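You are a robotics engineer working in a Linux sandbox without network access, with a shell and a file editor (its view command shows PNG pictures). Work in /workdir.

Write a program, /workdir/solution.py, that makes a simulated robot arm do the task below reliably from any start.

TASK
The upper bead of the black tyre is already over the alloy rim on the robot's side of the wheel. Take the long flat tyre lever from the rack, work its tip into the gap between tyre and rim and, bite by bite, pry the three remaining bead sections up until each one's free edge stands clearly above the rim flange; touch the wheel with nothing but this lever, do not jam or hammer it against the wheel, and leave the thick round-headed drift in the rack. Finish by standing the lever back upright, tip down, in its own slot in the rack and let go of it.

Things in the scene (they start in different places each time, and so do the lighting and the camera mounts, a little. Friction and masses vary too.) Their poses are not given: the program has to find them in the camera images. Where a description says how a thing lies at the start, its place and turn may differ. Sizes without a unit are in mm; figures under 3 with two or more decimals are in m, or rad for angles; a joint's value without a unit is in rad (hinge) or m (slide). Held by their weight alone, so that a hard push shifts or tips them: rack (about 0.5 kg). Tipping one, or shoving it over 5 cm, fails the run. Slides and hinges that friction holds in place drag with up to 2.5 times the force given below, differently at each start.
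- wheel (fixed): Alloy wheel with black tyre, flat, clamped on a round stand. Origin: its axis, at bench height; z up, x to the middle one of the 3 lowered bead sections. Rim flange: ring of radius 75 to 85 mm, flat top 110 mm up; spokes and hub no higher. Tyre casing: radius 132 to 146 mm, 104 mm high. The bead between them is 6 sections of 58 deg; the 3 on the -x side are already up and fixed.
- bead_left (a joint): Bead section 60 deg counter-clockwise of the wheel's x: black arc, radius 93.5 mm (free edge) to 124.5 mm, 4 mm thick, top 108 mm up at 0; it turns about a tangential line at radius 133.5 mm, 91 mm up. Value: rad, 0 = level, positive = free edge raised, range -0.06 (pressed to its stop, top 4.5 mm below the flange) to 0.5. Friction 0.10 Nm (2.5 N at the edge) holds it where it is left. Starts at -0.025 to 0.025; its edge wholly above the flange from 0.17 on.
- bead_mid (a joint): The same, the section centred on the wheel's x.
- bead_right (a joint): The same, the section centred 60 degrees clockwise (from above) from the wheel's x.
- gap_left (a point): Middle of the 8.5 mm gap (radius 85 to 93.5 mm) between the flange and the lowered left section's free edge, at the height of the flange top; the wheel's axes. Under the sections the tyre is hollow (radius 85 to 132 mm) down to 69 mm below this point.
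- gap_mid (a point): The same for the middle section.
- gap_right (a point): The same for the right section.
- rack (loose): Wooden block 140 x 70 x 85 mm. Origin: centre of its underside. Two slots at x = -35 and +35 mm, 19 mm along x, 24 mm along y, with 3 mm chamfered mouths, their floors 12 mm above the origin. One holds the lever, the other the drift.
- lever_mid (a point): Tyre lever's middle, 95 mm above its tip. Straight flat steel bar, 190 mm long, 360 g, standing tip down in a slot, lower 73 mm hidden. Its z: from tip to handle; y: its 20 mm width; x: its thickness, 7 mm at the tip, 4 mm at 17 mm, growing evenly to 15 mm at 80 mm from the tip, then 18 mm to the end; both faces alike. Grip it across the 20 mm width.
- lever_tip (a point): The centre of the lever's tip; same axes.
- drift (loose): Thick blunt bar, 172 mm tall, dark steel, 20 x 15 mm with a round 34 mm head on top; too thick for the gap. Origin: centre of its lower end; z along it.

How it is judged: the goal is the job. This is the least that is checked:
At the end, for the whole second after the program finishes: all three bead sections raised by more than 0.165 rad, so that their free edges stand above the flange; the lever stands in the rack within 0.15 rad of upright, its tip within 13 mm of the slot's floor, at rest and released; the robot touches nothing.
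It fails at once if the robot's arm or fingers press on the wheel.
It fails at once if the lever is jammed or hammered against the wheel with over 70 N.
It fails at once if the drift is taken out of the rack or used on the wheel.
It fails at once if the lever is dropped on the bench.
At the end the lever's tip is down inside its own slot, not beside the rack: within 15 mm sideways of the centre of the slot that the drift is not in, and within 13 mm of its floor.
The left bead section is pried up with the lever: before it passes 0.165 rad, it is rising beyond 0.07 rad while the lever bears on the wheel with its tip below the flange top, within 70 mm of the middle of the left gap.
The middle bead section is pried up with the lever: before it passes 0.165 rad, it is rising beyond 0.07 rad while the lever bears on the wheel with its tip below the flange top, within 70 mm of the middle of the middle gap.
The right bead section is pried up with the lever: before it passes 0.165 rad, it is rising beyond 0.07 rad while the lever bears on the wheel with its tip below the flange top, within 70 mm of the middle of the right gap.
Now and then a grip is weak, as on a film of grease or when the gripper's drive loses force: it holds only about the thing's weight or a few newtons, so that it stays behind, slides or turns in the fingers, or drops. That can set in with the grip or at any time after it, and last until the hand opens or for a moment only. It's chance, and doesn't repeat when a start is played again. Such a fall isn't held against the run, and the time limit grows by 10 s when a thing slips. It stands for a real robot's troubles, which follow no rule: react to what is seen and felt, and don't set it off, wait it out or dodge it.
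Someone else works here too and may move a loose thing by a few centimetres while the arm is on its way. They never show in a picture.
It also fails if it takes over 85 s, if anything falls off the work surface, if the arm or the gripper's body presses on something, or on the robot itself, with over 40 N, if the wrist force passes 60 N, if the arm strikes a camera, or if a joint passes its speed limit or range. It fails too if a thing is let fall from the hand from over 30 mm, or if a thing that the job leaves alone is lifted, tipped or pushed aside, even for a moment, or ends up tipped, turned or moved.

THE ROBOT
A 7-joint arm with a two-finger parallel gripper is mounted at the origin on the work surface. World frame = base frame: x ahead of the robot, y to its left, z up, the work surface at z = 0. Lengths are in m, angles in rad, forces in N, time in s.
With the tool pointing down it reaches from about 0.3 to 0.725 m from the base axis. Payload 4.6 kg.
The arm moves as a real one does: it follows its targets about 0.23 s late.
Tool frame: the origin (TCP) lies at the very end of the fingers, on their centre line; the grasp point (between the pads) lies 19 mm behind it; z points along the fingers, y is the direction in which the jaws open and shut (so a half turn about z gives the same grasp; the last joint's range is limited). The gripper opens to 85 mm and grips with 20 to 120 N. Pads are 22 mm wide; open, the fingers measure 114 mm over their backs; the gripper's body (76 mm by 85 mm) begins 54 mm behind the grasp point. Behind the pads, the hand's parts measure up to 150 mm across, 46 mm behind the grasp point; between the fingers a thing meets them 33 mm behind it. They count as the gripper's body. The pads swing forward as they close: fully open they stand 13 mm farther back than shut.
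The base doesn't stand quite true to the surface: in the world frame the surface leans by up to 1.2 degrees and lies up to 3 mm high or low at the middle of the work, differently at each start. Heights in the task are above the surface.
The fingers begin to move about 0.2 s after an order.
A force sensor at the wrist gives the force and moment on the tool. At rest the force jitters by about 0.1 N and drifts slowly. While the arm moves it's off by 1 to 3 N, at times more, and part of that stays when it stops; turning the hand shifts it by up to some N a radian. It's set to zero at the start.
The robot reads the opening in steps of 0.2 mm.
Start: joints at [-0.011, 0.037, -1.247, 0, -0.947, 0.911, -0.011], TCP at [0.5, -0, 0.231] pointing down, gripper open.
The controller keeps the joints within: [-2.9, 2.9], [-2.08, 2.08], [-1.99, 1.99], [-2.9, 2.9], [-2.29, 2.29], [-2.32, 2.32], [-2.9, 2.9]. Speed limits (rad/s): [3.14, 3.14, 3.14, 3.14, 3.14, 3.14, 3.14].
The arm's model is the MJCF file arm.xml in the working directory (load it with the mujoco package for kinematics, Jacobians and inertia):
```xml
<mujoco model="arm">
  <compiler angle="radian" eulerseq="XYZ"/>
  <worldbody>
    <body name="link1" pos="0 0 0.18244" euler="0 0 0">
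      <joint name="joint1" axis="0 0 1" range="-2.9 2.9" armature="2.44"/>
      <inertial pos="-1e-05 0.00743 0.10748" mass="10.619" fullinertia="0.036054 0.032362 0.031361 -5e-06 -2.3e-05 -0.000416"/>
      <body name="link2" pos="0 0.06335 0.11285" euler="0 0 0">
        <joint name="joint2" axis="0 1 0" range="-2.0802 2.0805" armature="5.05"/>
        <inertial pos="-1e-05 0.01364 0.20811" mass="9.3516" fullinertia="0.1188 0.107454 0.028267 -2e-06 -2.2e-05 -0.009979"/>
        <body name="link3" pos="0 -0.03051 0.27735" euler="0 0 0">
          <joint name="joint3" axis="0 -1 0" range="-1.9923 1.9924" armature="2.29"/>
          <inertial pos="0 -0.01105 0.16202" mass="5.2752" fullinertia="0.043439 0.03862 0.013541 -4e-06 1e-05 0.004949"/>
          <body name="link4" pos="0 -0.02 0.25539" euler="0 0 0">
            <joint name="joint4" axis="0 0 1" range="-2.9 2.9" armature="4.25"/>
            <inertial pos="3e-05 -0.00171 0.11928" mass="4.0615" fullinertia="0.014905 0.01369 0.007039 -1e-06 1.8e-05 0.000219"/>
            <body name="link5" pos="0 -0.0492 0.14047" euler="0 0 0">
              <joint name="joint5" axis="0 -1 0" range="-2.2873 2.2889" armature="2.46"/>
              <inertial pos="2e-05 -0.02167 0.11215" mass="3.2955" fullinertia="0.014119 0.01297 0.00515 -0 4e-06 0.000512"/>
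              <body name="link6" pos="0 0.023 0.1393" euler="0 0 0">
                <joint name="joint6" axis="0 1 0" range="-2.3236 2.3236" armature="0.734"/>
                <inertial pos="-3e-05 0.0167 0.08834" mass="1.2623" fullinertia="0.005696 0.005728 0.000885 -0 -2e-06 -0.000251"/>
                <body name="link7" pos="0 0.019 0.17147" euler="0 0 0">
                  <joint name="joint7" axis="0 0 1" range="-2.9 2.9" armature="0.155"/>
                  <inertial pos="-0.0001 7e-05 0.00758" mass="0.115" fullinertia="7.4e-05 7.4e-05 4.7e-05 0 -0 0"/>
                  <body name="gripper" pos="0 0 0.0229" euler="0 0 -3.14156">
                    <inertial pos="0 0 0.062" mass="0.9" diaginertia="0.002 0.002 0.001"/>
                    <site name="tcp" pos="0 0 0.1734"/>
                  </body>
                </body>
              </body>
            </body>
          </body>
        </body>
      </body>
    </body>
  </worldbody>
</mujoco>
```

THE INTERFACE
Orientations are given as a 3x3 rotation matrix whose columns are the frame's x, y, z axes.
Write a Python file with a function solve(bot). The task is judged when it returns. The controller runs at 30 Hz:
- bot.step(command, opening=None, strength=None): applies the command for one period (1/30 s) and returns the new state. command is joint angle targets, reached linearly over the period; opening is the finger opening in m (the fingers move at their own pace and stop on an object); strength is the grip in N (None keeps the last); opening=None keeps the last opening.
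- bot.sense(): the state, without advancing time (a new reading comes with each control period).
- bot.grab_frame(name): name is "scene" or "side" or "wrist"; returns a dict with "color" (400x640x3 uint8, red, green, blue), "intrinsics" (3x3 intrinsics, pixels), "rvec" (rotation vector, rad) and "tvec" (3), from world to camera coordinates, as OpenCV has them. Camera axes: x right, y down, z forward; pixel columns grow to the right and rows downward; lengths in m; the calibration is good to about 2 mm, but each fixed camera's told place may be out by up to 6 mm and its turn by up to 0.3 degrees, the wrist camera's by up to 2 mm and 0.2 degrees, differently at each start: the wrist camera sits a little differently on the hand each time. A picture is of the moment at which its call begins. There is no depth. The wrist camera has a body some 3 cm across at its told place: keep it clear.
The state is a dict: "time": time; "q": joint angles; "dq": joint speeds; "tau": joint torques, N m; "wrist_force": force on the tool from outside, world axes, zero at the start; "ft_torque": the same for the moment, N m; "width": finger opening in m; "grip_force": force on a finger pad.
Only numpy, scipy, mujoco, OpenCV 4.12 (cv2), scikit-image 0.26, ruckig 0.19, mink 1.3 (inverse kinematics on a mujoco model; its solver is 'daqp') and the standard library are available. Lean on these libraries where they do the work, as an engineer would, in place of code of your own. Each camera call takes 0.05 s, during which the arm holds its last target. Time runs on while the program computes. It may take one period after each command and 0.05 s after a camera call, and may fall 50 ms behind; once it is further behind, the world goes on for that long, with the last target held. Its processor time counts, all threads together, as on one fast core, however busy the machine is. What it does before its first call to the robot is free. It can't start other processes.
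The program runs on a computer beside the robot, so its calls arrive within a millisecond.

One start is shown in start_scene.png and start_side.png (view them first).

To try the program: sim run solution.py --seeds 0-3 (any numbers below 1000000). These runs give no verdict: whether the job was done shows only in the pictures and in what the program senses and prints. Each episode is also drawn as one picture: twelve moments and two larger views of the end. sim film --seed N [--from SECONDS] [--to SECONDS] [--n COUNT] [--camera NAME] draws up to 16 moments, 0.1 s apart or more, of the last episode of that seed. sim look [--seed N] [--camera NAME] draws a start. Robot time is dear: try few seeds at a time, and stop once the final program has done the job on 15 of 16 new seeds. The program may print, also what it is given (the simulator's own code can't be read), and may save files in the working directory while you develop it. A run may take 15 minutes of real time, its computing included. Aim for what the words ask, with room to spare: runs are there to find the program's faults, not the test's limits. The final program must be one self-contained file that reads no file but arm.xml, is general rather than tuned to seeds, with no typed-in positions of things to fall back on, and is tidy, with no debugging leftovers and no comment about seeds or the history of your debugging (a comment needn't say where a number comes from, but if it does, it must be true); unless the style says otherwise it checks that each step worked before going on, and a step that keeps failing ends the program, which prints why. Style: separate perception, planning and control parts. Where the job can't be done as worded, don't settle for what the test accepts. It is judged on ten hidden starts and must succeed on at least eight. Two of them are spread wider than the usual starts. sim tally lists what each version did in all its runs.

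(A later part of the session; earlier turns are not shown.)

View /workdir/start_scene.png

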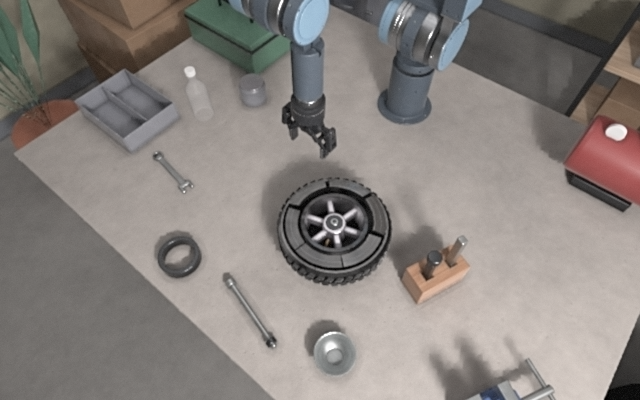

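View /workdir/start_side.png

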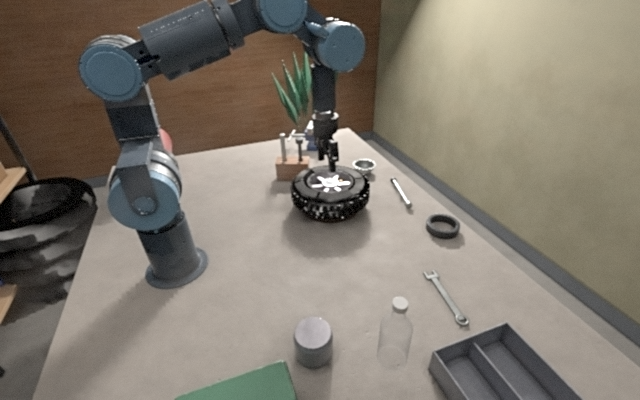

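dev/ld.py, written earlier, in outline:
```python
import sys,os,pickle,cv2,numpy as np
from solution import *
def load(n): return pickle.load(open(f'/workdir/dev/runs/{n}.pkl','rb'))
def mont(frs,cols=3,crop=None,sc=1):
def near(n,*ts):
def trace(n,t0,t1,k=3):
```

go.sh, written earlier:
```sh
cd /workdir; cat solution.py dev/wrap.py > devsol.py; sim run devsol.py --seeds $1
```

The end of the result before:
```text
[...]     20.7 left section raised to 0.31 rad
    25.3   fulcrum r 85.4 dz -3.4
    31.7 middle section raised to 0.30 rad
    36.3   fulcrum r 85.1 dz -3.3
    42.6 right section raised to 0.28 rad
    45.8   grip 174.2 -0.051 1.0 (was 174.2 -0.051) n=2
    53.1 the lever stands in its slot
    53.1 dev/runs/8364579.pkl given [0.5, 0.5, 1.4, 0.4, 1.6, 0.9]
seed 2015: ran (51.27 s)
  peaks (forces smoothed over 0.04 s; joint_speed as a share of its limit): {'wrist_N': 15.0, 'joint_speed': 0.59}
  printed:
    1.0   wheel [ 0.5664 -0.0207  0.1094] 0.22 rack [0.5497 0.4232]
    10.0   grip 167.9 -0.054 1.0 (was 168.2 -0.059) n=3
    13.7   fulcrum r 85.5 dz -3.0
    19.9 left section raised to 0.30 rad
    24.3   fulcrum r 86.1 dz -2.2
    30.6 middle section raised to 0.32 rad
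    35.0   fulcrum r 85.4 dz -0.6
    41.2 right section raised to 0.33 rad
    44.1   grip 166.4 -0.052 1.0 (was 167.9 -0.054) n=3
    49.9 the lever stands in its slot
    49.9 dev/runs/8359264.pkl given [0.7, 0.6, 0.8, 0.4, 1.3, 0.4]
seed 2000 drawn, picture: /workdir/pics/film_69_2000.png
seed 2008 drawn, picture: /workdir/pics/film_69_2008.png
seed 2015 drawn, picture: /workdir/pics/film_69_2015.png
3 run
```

```bash
cd /workdir && md5sum solution.py && sim run solution.py --seeds 3000-3007
```

```text
4d470c763a091eb47363c527c88d75bf  solution.py
seed 3000: ran (72.12 s)
  peaks (forces smoothed over 0.04 s; joint_speed as a share of its limit): {'wrist_N': 17.98, 'joint_speed': 0.58}
  printed:
    felt no flange under the tip; backing off
    left section raised to 0.28 rad
    middle section raised to 0.31 rad
    right section raised to 0.34 rad
    the lever stands in its slot
seed 3001: ran (52.03 s)
  peaks (forces smoothed over 0.04 s; joint_speed as a share of its limit): {'wrist_N': 17.06, 'joint_speed': 0.56}
  printed:
    left section raised to 0.32 rad
    middle section raised to 0.39 rad
    right section raised to 0.29 rad
    the lever stands in its slot
seed 3002: ran (53.87 s)
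  peaks (forces smoothed over 0.04 s; joint_speed as a share of its limit): {'wrist_N': 18.26, 'joint_speed': 0.56}
  printed:
    the fingers have lost force; backing off
    left section raised to 0.31 rad
    middle section raised to 0.36 rad
    right section raised to 0.30 rad
    the lever stands in its slot
seed 3003: ran (52.73 s)
  peaks (forces smoothed over 0.04 s; joint_speed as a share of its limit): {'wrist_N': 15.84, 'joint_speed': 0.55}
  printed:
    left section raised to 0.31 rad
    middle section raised to 0.34 rad
    right section raised to 0.31 rad
    the lever stands in its slot
seed 3004: ran (49.38 s, 0.05 s of it while the program computed)
  peaks (forces smoothed over 0.04 s; joint_speed as a share of its limit): {'wrist_N': 15.26, 'joint_speed': 0.56}
  printed:
    left section raised to 0.34 rad
    middle section raised to 0.36 rad
    right section raised to 0.32 rad
    the lever stands in its slot
seed 3005: ran (51.43 s)
  peaks (forces smoothed over 0.04 s; joint_speed as a share of its limit): {'wrist_N': 19.42, 'joint_speed': 0.56}
  printed:
    left section raised to 0.34 rad
    middle section raised to 0.31 rad
    right section raised to 0.30 rad
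    the lever stands in its slot
seed 3006: ran (54.0 s)
  peaks (forces smoothed over 0.04 s; joint_speed as a share of its limit): {'wrist_N': 16.88, 'joint_speed': 0.58}
  printed:
    left section raised to 0.34 rad
    middle section raised to 0.34 rad
    right section raised to 0.33 rad
    the lever stands in its slot
seed 3007: ran (52.13 s)
  peaks (forces smoothed over 0.04 s; joint_speed as a share of its limit): {'wrist_N': 14.43, 'joint_speed': 0.59}
  printed:
    left section raised to 0.32 rad
    middle section raised to 0.34 rad
    right section raised to 0.32 rad
    the lever stands in its slot
seed 3000 drawn, picture: /workdir/pics/film_77_3000.png
seed 3001 drawn, picture: /workdir/pics/film_77_3001.png
seed 3002 drawn, picture: /workdir/pics/film_77_3002.png
seed 3003 drawn, picture: /workdir/pics/film_77_3003.png
seed 3004 drawn, picture: /workdir/pics/film_77_3004.png
seed 3005 drawn, picture: /workdir/pics/film_77_3005.png
seed 3006 drawn, picture: /workdir/pics/film_77_3006.png
seed 3007 drawn, picture: /workdir/pics/film_77_3007.png
8 run
```

View /workdir/pics/film_77_3000.png

```bash
cd /workdir && sh go.sh 3000
```

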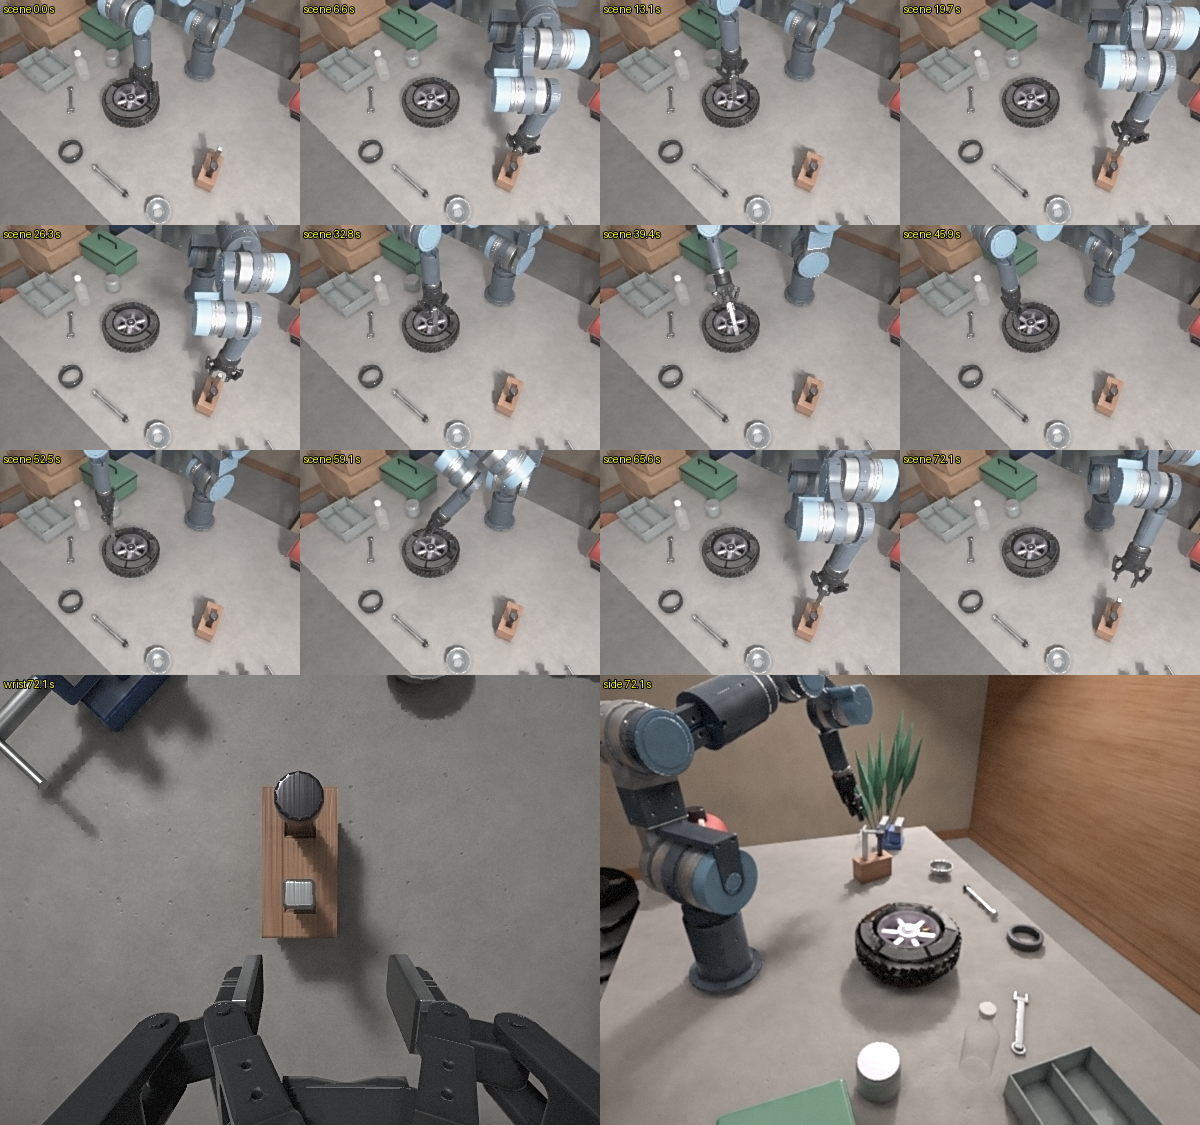

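```text
seed 3000: ran (78.61 s, 0.06 s of it while the program computed)
  peaks (forces smoothed over 0.04 s; joint_speed as a share of its limit): {'wrist_N': 16.46, 'joint_speed': 0.58}
  printed:
    1.0   wheel [ 0.4838 -0.11    0.1086] 0.03 rack [0.5456 0.409 ]
    9.7   grip 169.4 0.038 1.0 (was 168.8 -0.021) n=3
    12.2 felt no flange under the tip; backing off
    15.7   grip 167.6 -0.025 1.0 (was 170.3 0.038) n=2
    17.3   grip 167.6 -0.026 2.0 (was 167.6 -0.025) n=2
    18.9   grip 167.6 -0.030 2.0 (was 167.6 -0.026) n=2
    30.9 the fingers have lost force; trying again
    37.5   grip 167.6 -0.003 1.0 (was 168.5 0.000) n=3
    40.9   fulcrum r 86.3 dz -0.2
    47.0 left section raised to 0.27 rad
    51.1   fulcrum r 86.4 dz 0.7
    57.3 middle section raised to 0.31 rad
    61.6   fulcrum r 85.5 dz 0.1
    68.3 right section raised to 0.34 rad
    71.4   grip 168.5 0.025 1.0 (was 167.6 -0.003) n=3
    77.2 the lever stands in its slot
    77.2 dev/runs/8717015.pkl given [0.4, 1.0, 0.9, 0.6, 0.5, 0.7]
seed 3000 drawn, picture: /workdir/pics/film_78_3000.png
1 run
```

```bash
cd /workdir/dev && cat t12.py | head -40; cat > t22.py <<'E'
from ld import *
F=load(8717015)['frames']
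for i,f in enumerate(F): print(i,'%.1f'%f['time'],f['tag'],end=' | ')
E
python t22.py
```

```text
from ld import *
import glob
for fn in sorted(glob.glob('runs/[56]*.pkl')):
    n=fn[5:-4]; D=load(n); F=D['frames']; out=[]
    g0=None
    for i,f in enumerate(F):
        t=f['tag'].split(':')[0]; p=F[i-1]['tag'].split(':')[0]
        first=(t=='pry_pending' and F[i-2]['tag'].startswith('lift')); st=(t=='stow_lever' and p!='stow_lever'); bo=(t==p=='back_off')
        if first or st or bo:
            l=[l for l in D['log'] if l['time']<=f['time']+1e-6][-1]
            if not l['grip']: continue
            V=[HandView(Picture(x),x['p'],x['R']) for x in F[i-(1 if bo else 2):i+1]]; e=Grip(*l['grip']) if (first or g0 is None) else g0; g=measure_grip(V,e)
            if first: g0=g
            G=grip_guesses(g.reach,np.arange(-.33,.33,.004),np.linspace(-.004,.004,13)); sc=np.mean([v.tip_score(G) for v in V],0)
            out.append('%s %.1f %.3f %.1f (%.2f/%.2f)'%(t[:2],g.reach*1e3,g.pitch,g.side*1e3,sc[abs(G[:,1]-g.pitch)<.008].max(),sc[abs(G[:,1]-g.pitch)>.016].max()))
    print(n,' | '.join(out))
0 0.0 survey:776 | 1 0.0 survey:778 | 2 1.0 survey:779 | 3 3.3 locate_lever:800 | 4 4.0 locate_lever:805 | 5 5.0 take_lever:827 | 6 5.8 take_lever:827 | 7 7.4 lift_lever:847 | 8 8.2 pry_pending:890 | 9 9.7 pry_pending:893 | 10 10.3 raise_section:908 | 11 13.2 back_off:999 | 12 14.9 measure_beside_rack:1016 | 13 15.7 measure_beside_rack:1018 | 14 16.5 measure_beside_rack:1016 | 15 17.3 measure_beside_rack:1018 | 16 18.1 measure_beside_rack:1016 | 17 18.9 measure_beside_rack:1018 | 18 19.8 stow_lever:1033 | 19 24.7 locate_lever:805 | 20 25.6 take_lever:827 | 21 26.4 take_lever:827 | 22 28.1 set_back_down:859 | 23 31.8 locate_lever:805 | 24 32.7 take_lever:827 | 25 33.5 take_lever:827 | 26 35.1 lift_lever:847 | 27 35.9 pry_pending:890 | 28 37.5 pry_pending:893 | 29 38.1 raise_section:908 | 30 47.0 raise_section:922 | 31 48.4 raise_section:908 | 32 57.3 raise_section:922 | 33 58.7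 raise_section:908 | 34 68.3 raise_section:922 | 35 69.5 work_on_wheel:725 | 36 71.4 measure_beside_rack:1018 | 37 72.2 stow_lever:1033 | 38 77.2 locate_lever:805 |
```

```bash
cd /workdir/dev && cat > t22.py <<'E'
from ld import *
F=load(8717015)['frames']; ims=[]
for idx,e in (((7,8,9),Grip(.1688,-.021)),((12,13),Grip(.1676,-.025)),((34,35,36),Grip(.1676,-.003))):
    V=[HandView(Picture(F[i]),F[i]['p'],F[i]['R']) for i in idx]; g=measure_grip(V,e); print(g)
    ps=np.arange(-.06,.06,.004); print(ps)
    for i,v in zip(idx,V):
        G=grip_guesses(g.reach,ps,.001); print(i,v.tip_score(G).round(1)); print('   edge',v._evidence(v.dv,G,0.,TIP_HALF,v.ACROSS).round(1))
        x0,y0=250,130; im=cv2.resize((F[i]['color'][y0:y0+150,x0:x0+130,::-1]*1.6).clip(0,255).astype(np.uint8),None,fx=3,fy=3,interpolation=cv2.INTER_CUBIC)
        for gg,c in((g,(0,0,255)),(e,(0,255,0))):
            for y in(-.014,.014):
                uv=v.picture.project(v.position+v.rotation@(gg.tip+[TIP_HALF,y,0])); cv2.circle(im,tuple(((uv-[x0,y0]+.5)*3).astype(int)),2,c,-1)
        ims.append(im)
cv2.imwrite('../m.png',np.vstack([np.hstack(ims[:4]),np.hstack(ims[4:])]))
E
python t22.py
```

View /workdir/m.png

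```text
Grip(reach=np.float64(0.16939999999999975), pitch=np.float64(0.03800000000000031), side=np.float64(0.001))
[-0.06  -0.056 -0.052 -0.048 -0.044 -0.04  -0.036 -0.032 -0.028 -0.024 -0.02  -0.016 -0.012 -0.008 -0.004  0.     0.004  0.008  0.012  0.016  0.02   0.024  0.028  0.032  0.036  0.04   0.044  0.048
  0.052  0.056]
7 [ 0.4  0.3  0.1  0.   0.   0.2  0.4  0.4  0.5  0.4  0.2 -0.3  0.2  0.3  0.1  0.2  0.2  0.2  0.   0.5  0.   0.6  0.7  0.8  0.9  0.9  0.7  0.6  0.2 -0.1]
   edge [0.6 0.5 0.4 0.3 0.4 0.6 0.8 0.8 0.9 0.8 0.7 0.1 0.6 0.6 0.3 0.4 0.4 0.3 0.1 0.5 0.1 0.7 0.8 0.9 0.9 0.9 0.9 0.8 0.5 0.2]
8 [ 0.4  0.  -0.3 -0.3 -0.2 -0.2 -0.1 -0.2 -0.1 -0.1 -0.1  0.1  0.2  0.2  0.3  0.5  0.4  0.4  0.4  0.4  0.3  0.3  0.3  0.3  0.3  0.3  0.2  0.1  0.   0. ]
   edge [0.5 0.2 0.  0.1 0.1 0.1 0.1 0.1 0.1 0.1 0.1 0.2 0.2 0.3 0.3 0.3 0.3 0.3 0.4 0.4 0.3 0.2 0.3 0.3 0.3 0.2 0.2 0.1 0.1 0.1]
9 [ 0.5  0.3  0.1 -0.   0.1  0.5  0.8  1.   1.   0.9  0.9  1.   1.   0.9  0.8  0.7  0.6  0.6  0.6  0.6  0.4  0.1  0.5  0.7  0.7  0.7  0.3  0.3  0.3 -0.1]
   edge [0.7 0.5 0.4 0.3 0.4 0.6 0.8 0.9 0.9 0.8 0.8 0.9 0.9 0.9 0.8 0.7 0.6 0.6 0.6 0.7 0.6 0.4 0.9 0.9 0.9 0.9 0.5 0.6 0.6 0.2]
Grip(reach=np.float64(0.16759999999999978), pitch=np.float64(-0.025999999999999746), side=np.float64(0.001))
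[-0.06  -0.056 -0.052 -0.048 -0.044 -0.04  -0.036 -0.032 -0.028 -0.024 -0.02  -0.016 -0.012 -0.008 -0.004  0.     0.004  0.008  0.012  0.016  0.02   0.024  0.028  0.032  0.036  0.04   0.044  0.048
  0.052  0.056]
12 [ 0.6  0.4  0.1 -0.   0.   0.5  0.9  1.1  1.1  1.1  0.8  0.3  0.2  0.2  0.   0.1  0.1  0.3  0.2  0.1 -0.1 -0.1 -0.2 -0.2 -0.2 -0.  -0.  -0.1 -0.2 -0.2]
   edge [0.6 0.4 0.2 0.1 0.1 0.4 0.7 0.8 0.9 0.8 0.6 0.2 0.2 0.2 0.  0.1 0.2 0.3 0.3 0.3 0.2 0.2 0.2 0.2 0.2 0.2 0.1 0.1 0.  0. ]
13 [ 0.5  0.3 -0.1 -0.2 -0.2 -0.1  0.2  0.5  0.5  0.5  0.3 -0.1 -0.1  0.   0.   0.  -0.1 -0.1 -0.1 -0.   0.   0.1  0.1  0.1  0.2  0.3  0.4  0.4  0.3  0.3]
   edge [0.6 0.4 0.2 0.1 0.1 0.2 0.4 0.6 0.7 0.7 0.5 0.2 0.2 0.3 0.3 0.3 0.2 0.2 0.3 0.3 0.4 0.4 0.4 0.4 0.3 0.4 0.4 0.4 0.4 0.4]
Grip(reach=np.float64(0.16849999999999976), pitch=np.float64(0.024500000000000306), side=np.float64(0.001))
[-0.06  -0.056 -0.052 -0.048 -0.044 -0.04  -0.036 -0.032 -0.028 -0.024 -0.02  -0.016 -0.012 -0.008 -0.004  0.     0.004  0.008  0.012  0.016  0.02   0.024  0.028  0.032  0.036  0.04   0.044  0.048
  0.052  0.056]
34 [ 0.1  0.1  0.  -0.1 -0.2 -0.2 -0.3 -0.2 -0.2  0.   0.4  0.6  0.7  0.8  0.9  0.7  0.4 -0.   0.2  0.   0.6  0.8  0.8  0.7  0.5 -0.2 -0.2 -0.2  0.2  0.4]
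   edge [0.6 0.5 0.5 0.4 0.3 0.2 0.2 0.2 0.2 0.3 0.6 0.8 0.9 0.9 0.9 0.8 0.5 0.1 0.4 0.2 0.8 0.9 0.9 0.9 0.8 0.2 0.4 0.3 0.7 0.8]
35 [ 0.5  0.4  0.4  0.3  0.1  0.1  0.3  0.4  0.5  0.7  0.8  0.6  0.2  0.5  0.5  0.3 -0.   0.3  0.6  0.7  0.8  0.9  0.8  0.1  0.6  0.8  0.8  0.7  0.4  0.2]
   edge [0.5 0.5 0.5 0.4 0.2 0.2 0.5 0.6 0.7 0.7 0.7 0.5 0.2 0.6 0.6 0.5 0.1 0.4 0.6 0.8 0.8 0.8 0.8 0.2 0.9 0.9 0.9 0.9 0.6 0.4]
36 [-0.3 -0.1 -0.   0.2  0.2  0.3  0.1 -0.1 -0.2 -0.2 -0.1  0.   0.1  0.2  0.2  0.1  0.1  0.1  0.1  0.3  0.5  0.6  0.6  0.5  0.4  0.4  0.3  0.3  0.2  0.1]
   edge [0.1 0.1 0.3 0.5 0.5 0.5 0.4 0.2 0.  0.  0.1 0.2 0.2 0.2 0.2 0.1 0.1 0.1 0.1 0.3 0.3 0.3 0.3 0.3 0.3 0.3 0.3 0.2 0.2 0.1]
```

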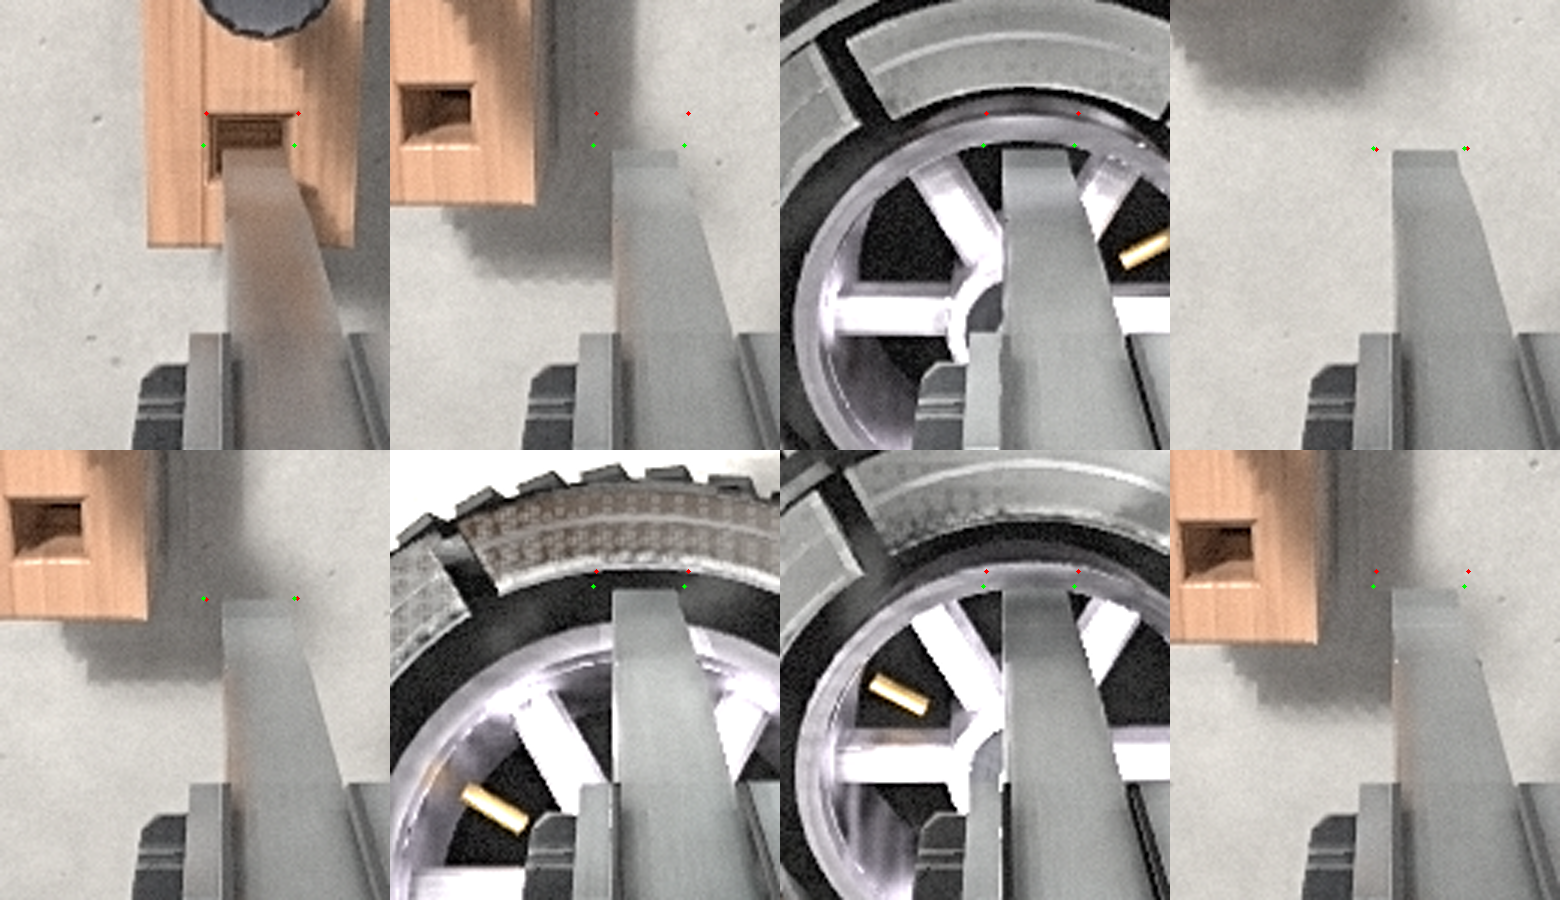

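```bash
cd /workdir/dev && cat > t23.py <<'E'
from ld import *
import glob,itertools
PS=np.arange(-.33,.33,.004); SD=np.linspace(-.004,.004,9)
def strength(v,grad,G,ft,x,y):
    e=v._evidence(grad,G,ft,x,y); return 2.5*e/(1-e)
sets=[]
for fn in sorted(glob.glob('runs/[5678]*.pkl')):
    D=load(fn[5:-4]); F=D['frames']; tags=[f['tag'].split(':')[0] for f in F]
    li=[i for i,t in enumerate(tags) if t=='lift_lever']
    if not li: continue
    i0=li[-1]; idx=[i for i in range(i0,len(F)) if tags[i] not in('locate_lever','take_lever','set_back_down')]
    if len(idx)<10 or 'back_off' in tags[i0:]: continue
    V={i:HandView(Picture(F[i]),F[i]['p'],F[i]['R']) for i in idx}
    l=[l for l in D['log'] if l['time']<=F[i0]['time']][-1]; e=Grip(*l['grip'])
    st=[i for i in idx if tags[i]=='measure_beside_rack' or tags[i]=='stow_lever'][0]
    for name,use,wide in(('take',idx[:3],idx[:4]+idx[5:6]),('stow',[st-2,st-1,st],[i for i in idx if st-4<=i<=st+1])):
        g=measure_grip([V[i] for i in wide],e); G=grip_guesses(g.reach,PS,SD); feats=[]
        for i in use:
            v=V[i]; f=dict(tip=strength(v,v.dv,G,0.,TIP_HALF,v.ACROSS),
              side=np.array([strength(v,v.du,G,v.ALONG,half_thickness(v.ALONG),y) for y in(-.0097,.0097)]),
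              beyond=np.array([strength(v,v.du,G,-.005-v.ALONG,TIP_HALF,y) for y in(-.0097,.0097)]),
              inside=np.array([strength(v,v.dv,G+[0,-t,0],0.,TIP_HALF,v.ACROSS[1:-1]) for t in np.arange(.016,.12,.008)]))
            A=np.linspace(.001,.016,5)
            f['sidetip']=np.array([strength(v,v.du,G,A,half_thickness(A),y) for y in(-.0097,.0097)])
            # unsigned roughness inside the face
            mag=np.abs(v.du)+np.abs(v.dv)
            f['rough']=np.array([strength(v,mag,G+[0,-t,0],0.,TIP_HALF,v.ACROSS[1:-1]) for t in np.arange(.016,.12,.008)])
            feats.append(f)
        sets.append((fn[5:-4],name,g.pitch,e.pitch,G[:,1],feats))
pickle.dump(sets,open('sets.pkl','wb')); print(len(sets))
E
python t23.py; cat > t24.py <<'E'
import pickle,numpy as np
np.set_printoptions(precision=2,suppress=True,linewidth=200)
S=pickle.load(open('sets.pkl','rb')); sat=lambda s,k:s/(s+k)
def ev(name,fun):
    M=[]; M1=[]
    for n,t,p,e,P,fs in S:
        sc=np.array([fun(f) for f in fs]); m=sc.mean(0); a,b=abs(P-p)<.008,abs(P-p)>.018
        M.append(m[a].max()-m[b].max()); M1+=list(sc[:,a].max(1)-sc[:,b].max(1))
    o=np.argsort(M)[:6]; print('%-34s'%name,np.array(M)[o],'med %.2f single ok %.2f'%(np.median(M),np.mean(np.array(M1)>0)),[S[i][0]+S[i][1][0] for i in o[:4]])
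base=lambda f:sat(f['tip'],2.5)+.5*sat(f['side'],2.5).sum(0)-.35*sat(f['beyond'],2.5).sum(0)
ev('now',lambda f:base(f)-.8*sat(f['inside'][:6].max(0),2.5))
for key in('inside','rough'):
  for n in(6,10,13):
    for k,w in((6,1.2),(10,1.5),(10,2.5),(20,3)):
        ev(f'{key} n{n} k{k} w{w}',lambda f:base(f)-w*sat(f[key][:n].max(0),k))
for w in(.25,.5):
    ev(f'sidetip {w}',lambda f:base(f)+w*sat(f['sidetip'],2.5).sum(0)-1.5*sat(f['inside'][:10].max(0),10))
E
python t24.py
```

```text
58
now                                [-0.17 -0.03 -0.02  0.    0.04  0.06] med 0.28 single ok 0.52 ['8717015s', '8717015t', '5737375t', '5324788t']
inside n6 k6 w1.2                  [-0.09 -0.07 -0.06  0.01  0.02  0.02] med 0.33 single ok 0.53 ['8717015s', '5737375t', '5324788t', '7856316t']
inside n6 k10 w1.5                 [-0.05 -0.05 -0.04  0.03  0.04  0.04] med 0.34 single ok 0.55 ['5737375t', '5324788t', '8717015s', '7856316t']
inside n6 k10 w2.5                 [-0.29 -0.28 -0.19 -0.17 -0.13 -0.13] med 0.20 single ok 0.44 ['5737375t', '5324788t', '8717015t', '5530828t']
inside n6 k20 w3                   [-0.14 -0.13 -0.05 -0.04 -0.03 -0.02] med 0.29 single ok 0.51 ['5324788t', '5737375t', '8717015t', '5530828t']
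inside n10 k6 w1.2                 [-0.02  0.02  0.03  0.05  0.06  0.07] med 0.37 single ok 0.57 ['8717015s', '5737375t', '8717015t', '6001072t']
inside n10 k10 w1.5                [0.02 0.03 0.04 0.05 0.07 0.07] med 0.39 single ok 0.57 ['8717015s', '5737375t', '8717015t', '6001072t']
inside n10 k10 w2.5                [-0.18 -0.15 -0.11 -0.11 -0.1  -0.07] med 0.29 single ok 0.49 ['8717015t', '5737375t', '6001072t', '8717015s']
inside n10 k20 w3                  [-0.05 -0.04 -0.03 -0.01  0.02  0.03] med 0.37 single ok 0.55 ['8717015t', '5737375t', '6001072t', '5324788t']
inside n13 k6 w1.2                 [-0.02  0.03  0.07  0.07  0.07  0.09] med 0.37 single ok 0.60 ['8717015s', '8717015t', '5737375t', '7856316t']
inside n13 k10 w1.5                [0.02 0.04 0.07 0.07 0.08 0.09] med 0.39 single ok 0.62 ['8717015s', '8717015t', '5737375t', '5324788t']
inside n13 k10 w2.5                [-0.18 -0.1  -0.1  -0.08 -0.05 -0.04] med 0.29 single ok 0.49 ['8717015t', '8717015s', '5324788t', '5737375t']
inside n13 k20 w3                  [-0.05 -0.01  0.01  0.01  0.02  0.04] med 0.36 single ok 0.59 ['8717015t', '5324788t', '5737375t', '6001072t']
rough n6 k6 w1.2                   [-0.01  0.    0.04  0.08  0.09  0.09] med 0.35 single ok 0.61 ['5737375t', '8717015s', '7856316t', '8717015t']
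rough n6 k10 w1.5                  [-0.    0.05  0.06  0.07  0.08  0.09] med 0.36 single ok 0.62 ['5737375t', '7856316t', '8717015s', '8717015t']
rough n6 k10 w2.5                  [-0.2  -0.11 -0.08 -0.06 -0.06 -0.02] med 0.29 single ok 0.56 ['5737375t', '8717015t', '7856316t', '6001072t']
rough n6 k20 w3                    [-0.09 -0.01 -0.    0.    0.03  0.04] med 0.33 single ok 0.61 ['5737375t', '8717015t', '6001072t', '7856316t']
rough n10 k6 w1.2                  [0.   0.05 0.09 0.09 0.1  0.12] med 0.40 single ok 0.64 ['8717015s', '5737375t', '7856316t', '6001072t']
rough n10 k10 w1.5                 [0.05 0.06 0.08 0.09 0.09 0.12] med 0.42 single ok 0.66 ['5737375t', '8717015s', '6001072t', '7856316t']
rough n10 k10 w2.5                 [-0.11 -0.11 -0.06 -0.01 -0.01 -0.01] med 0.35 single ok 0.63 ['5737375t', '8717015t', '6001072t', '5324788t']
rough n10 k20 w3                   [-0.02 -0.01  0.    0.04  0.05  0.07] med 0.40 single ok 0.66 ['5737375t', '8717015t', '6001072t', '5324788t']
rough n13 k6 w1.2                  [0.   0.09 0.1  0.11 0.14 0.15] med 0.39 single ok 0.67 ['8717015s', '7856316t', '8717015t', '5737375t']
rough n13 k10 w1.5                 [0.06 0.09 0.1  0.1  0.12 0.13] med 0.41 single ok 0.68 ['8717015s', '8717015t', '7856316t', '5737375t']
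rough n13 k10 w2.5                 [-0.11 -0.03 -0.01  0.    0.02  0.03] med 0.34 single ok 0.66 ['8717015t', '5737375t', '5324788t', '7856316t']
rough n13 k20 w3                   [-0.01  0.04  0.04  0.06  0.06  0.09] med 0.39 single ok 0.68 ['8717015t', '5737375t', '5324788t', '6001072t']
sidetip 0.25                       [0.1  0.1  0.12 0.14 0.16 0.19] med 0.49 single ok 0.66 ['7856316t', '5737375t', '6001072t', '5743435t']
sidetip 0.5                        [0.14 0.15 0.18 0.19 0.19 0.25] med 0.53 single ok 0.74 ['7856316t', '8359264t', '5737375t', '5743435t']
```

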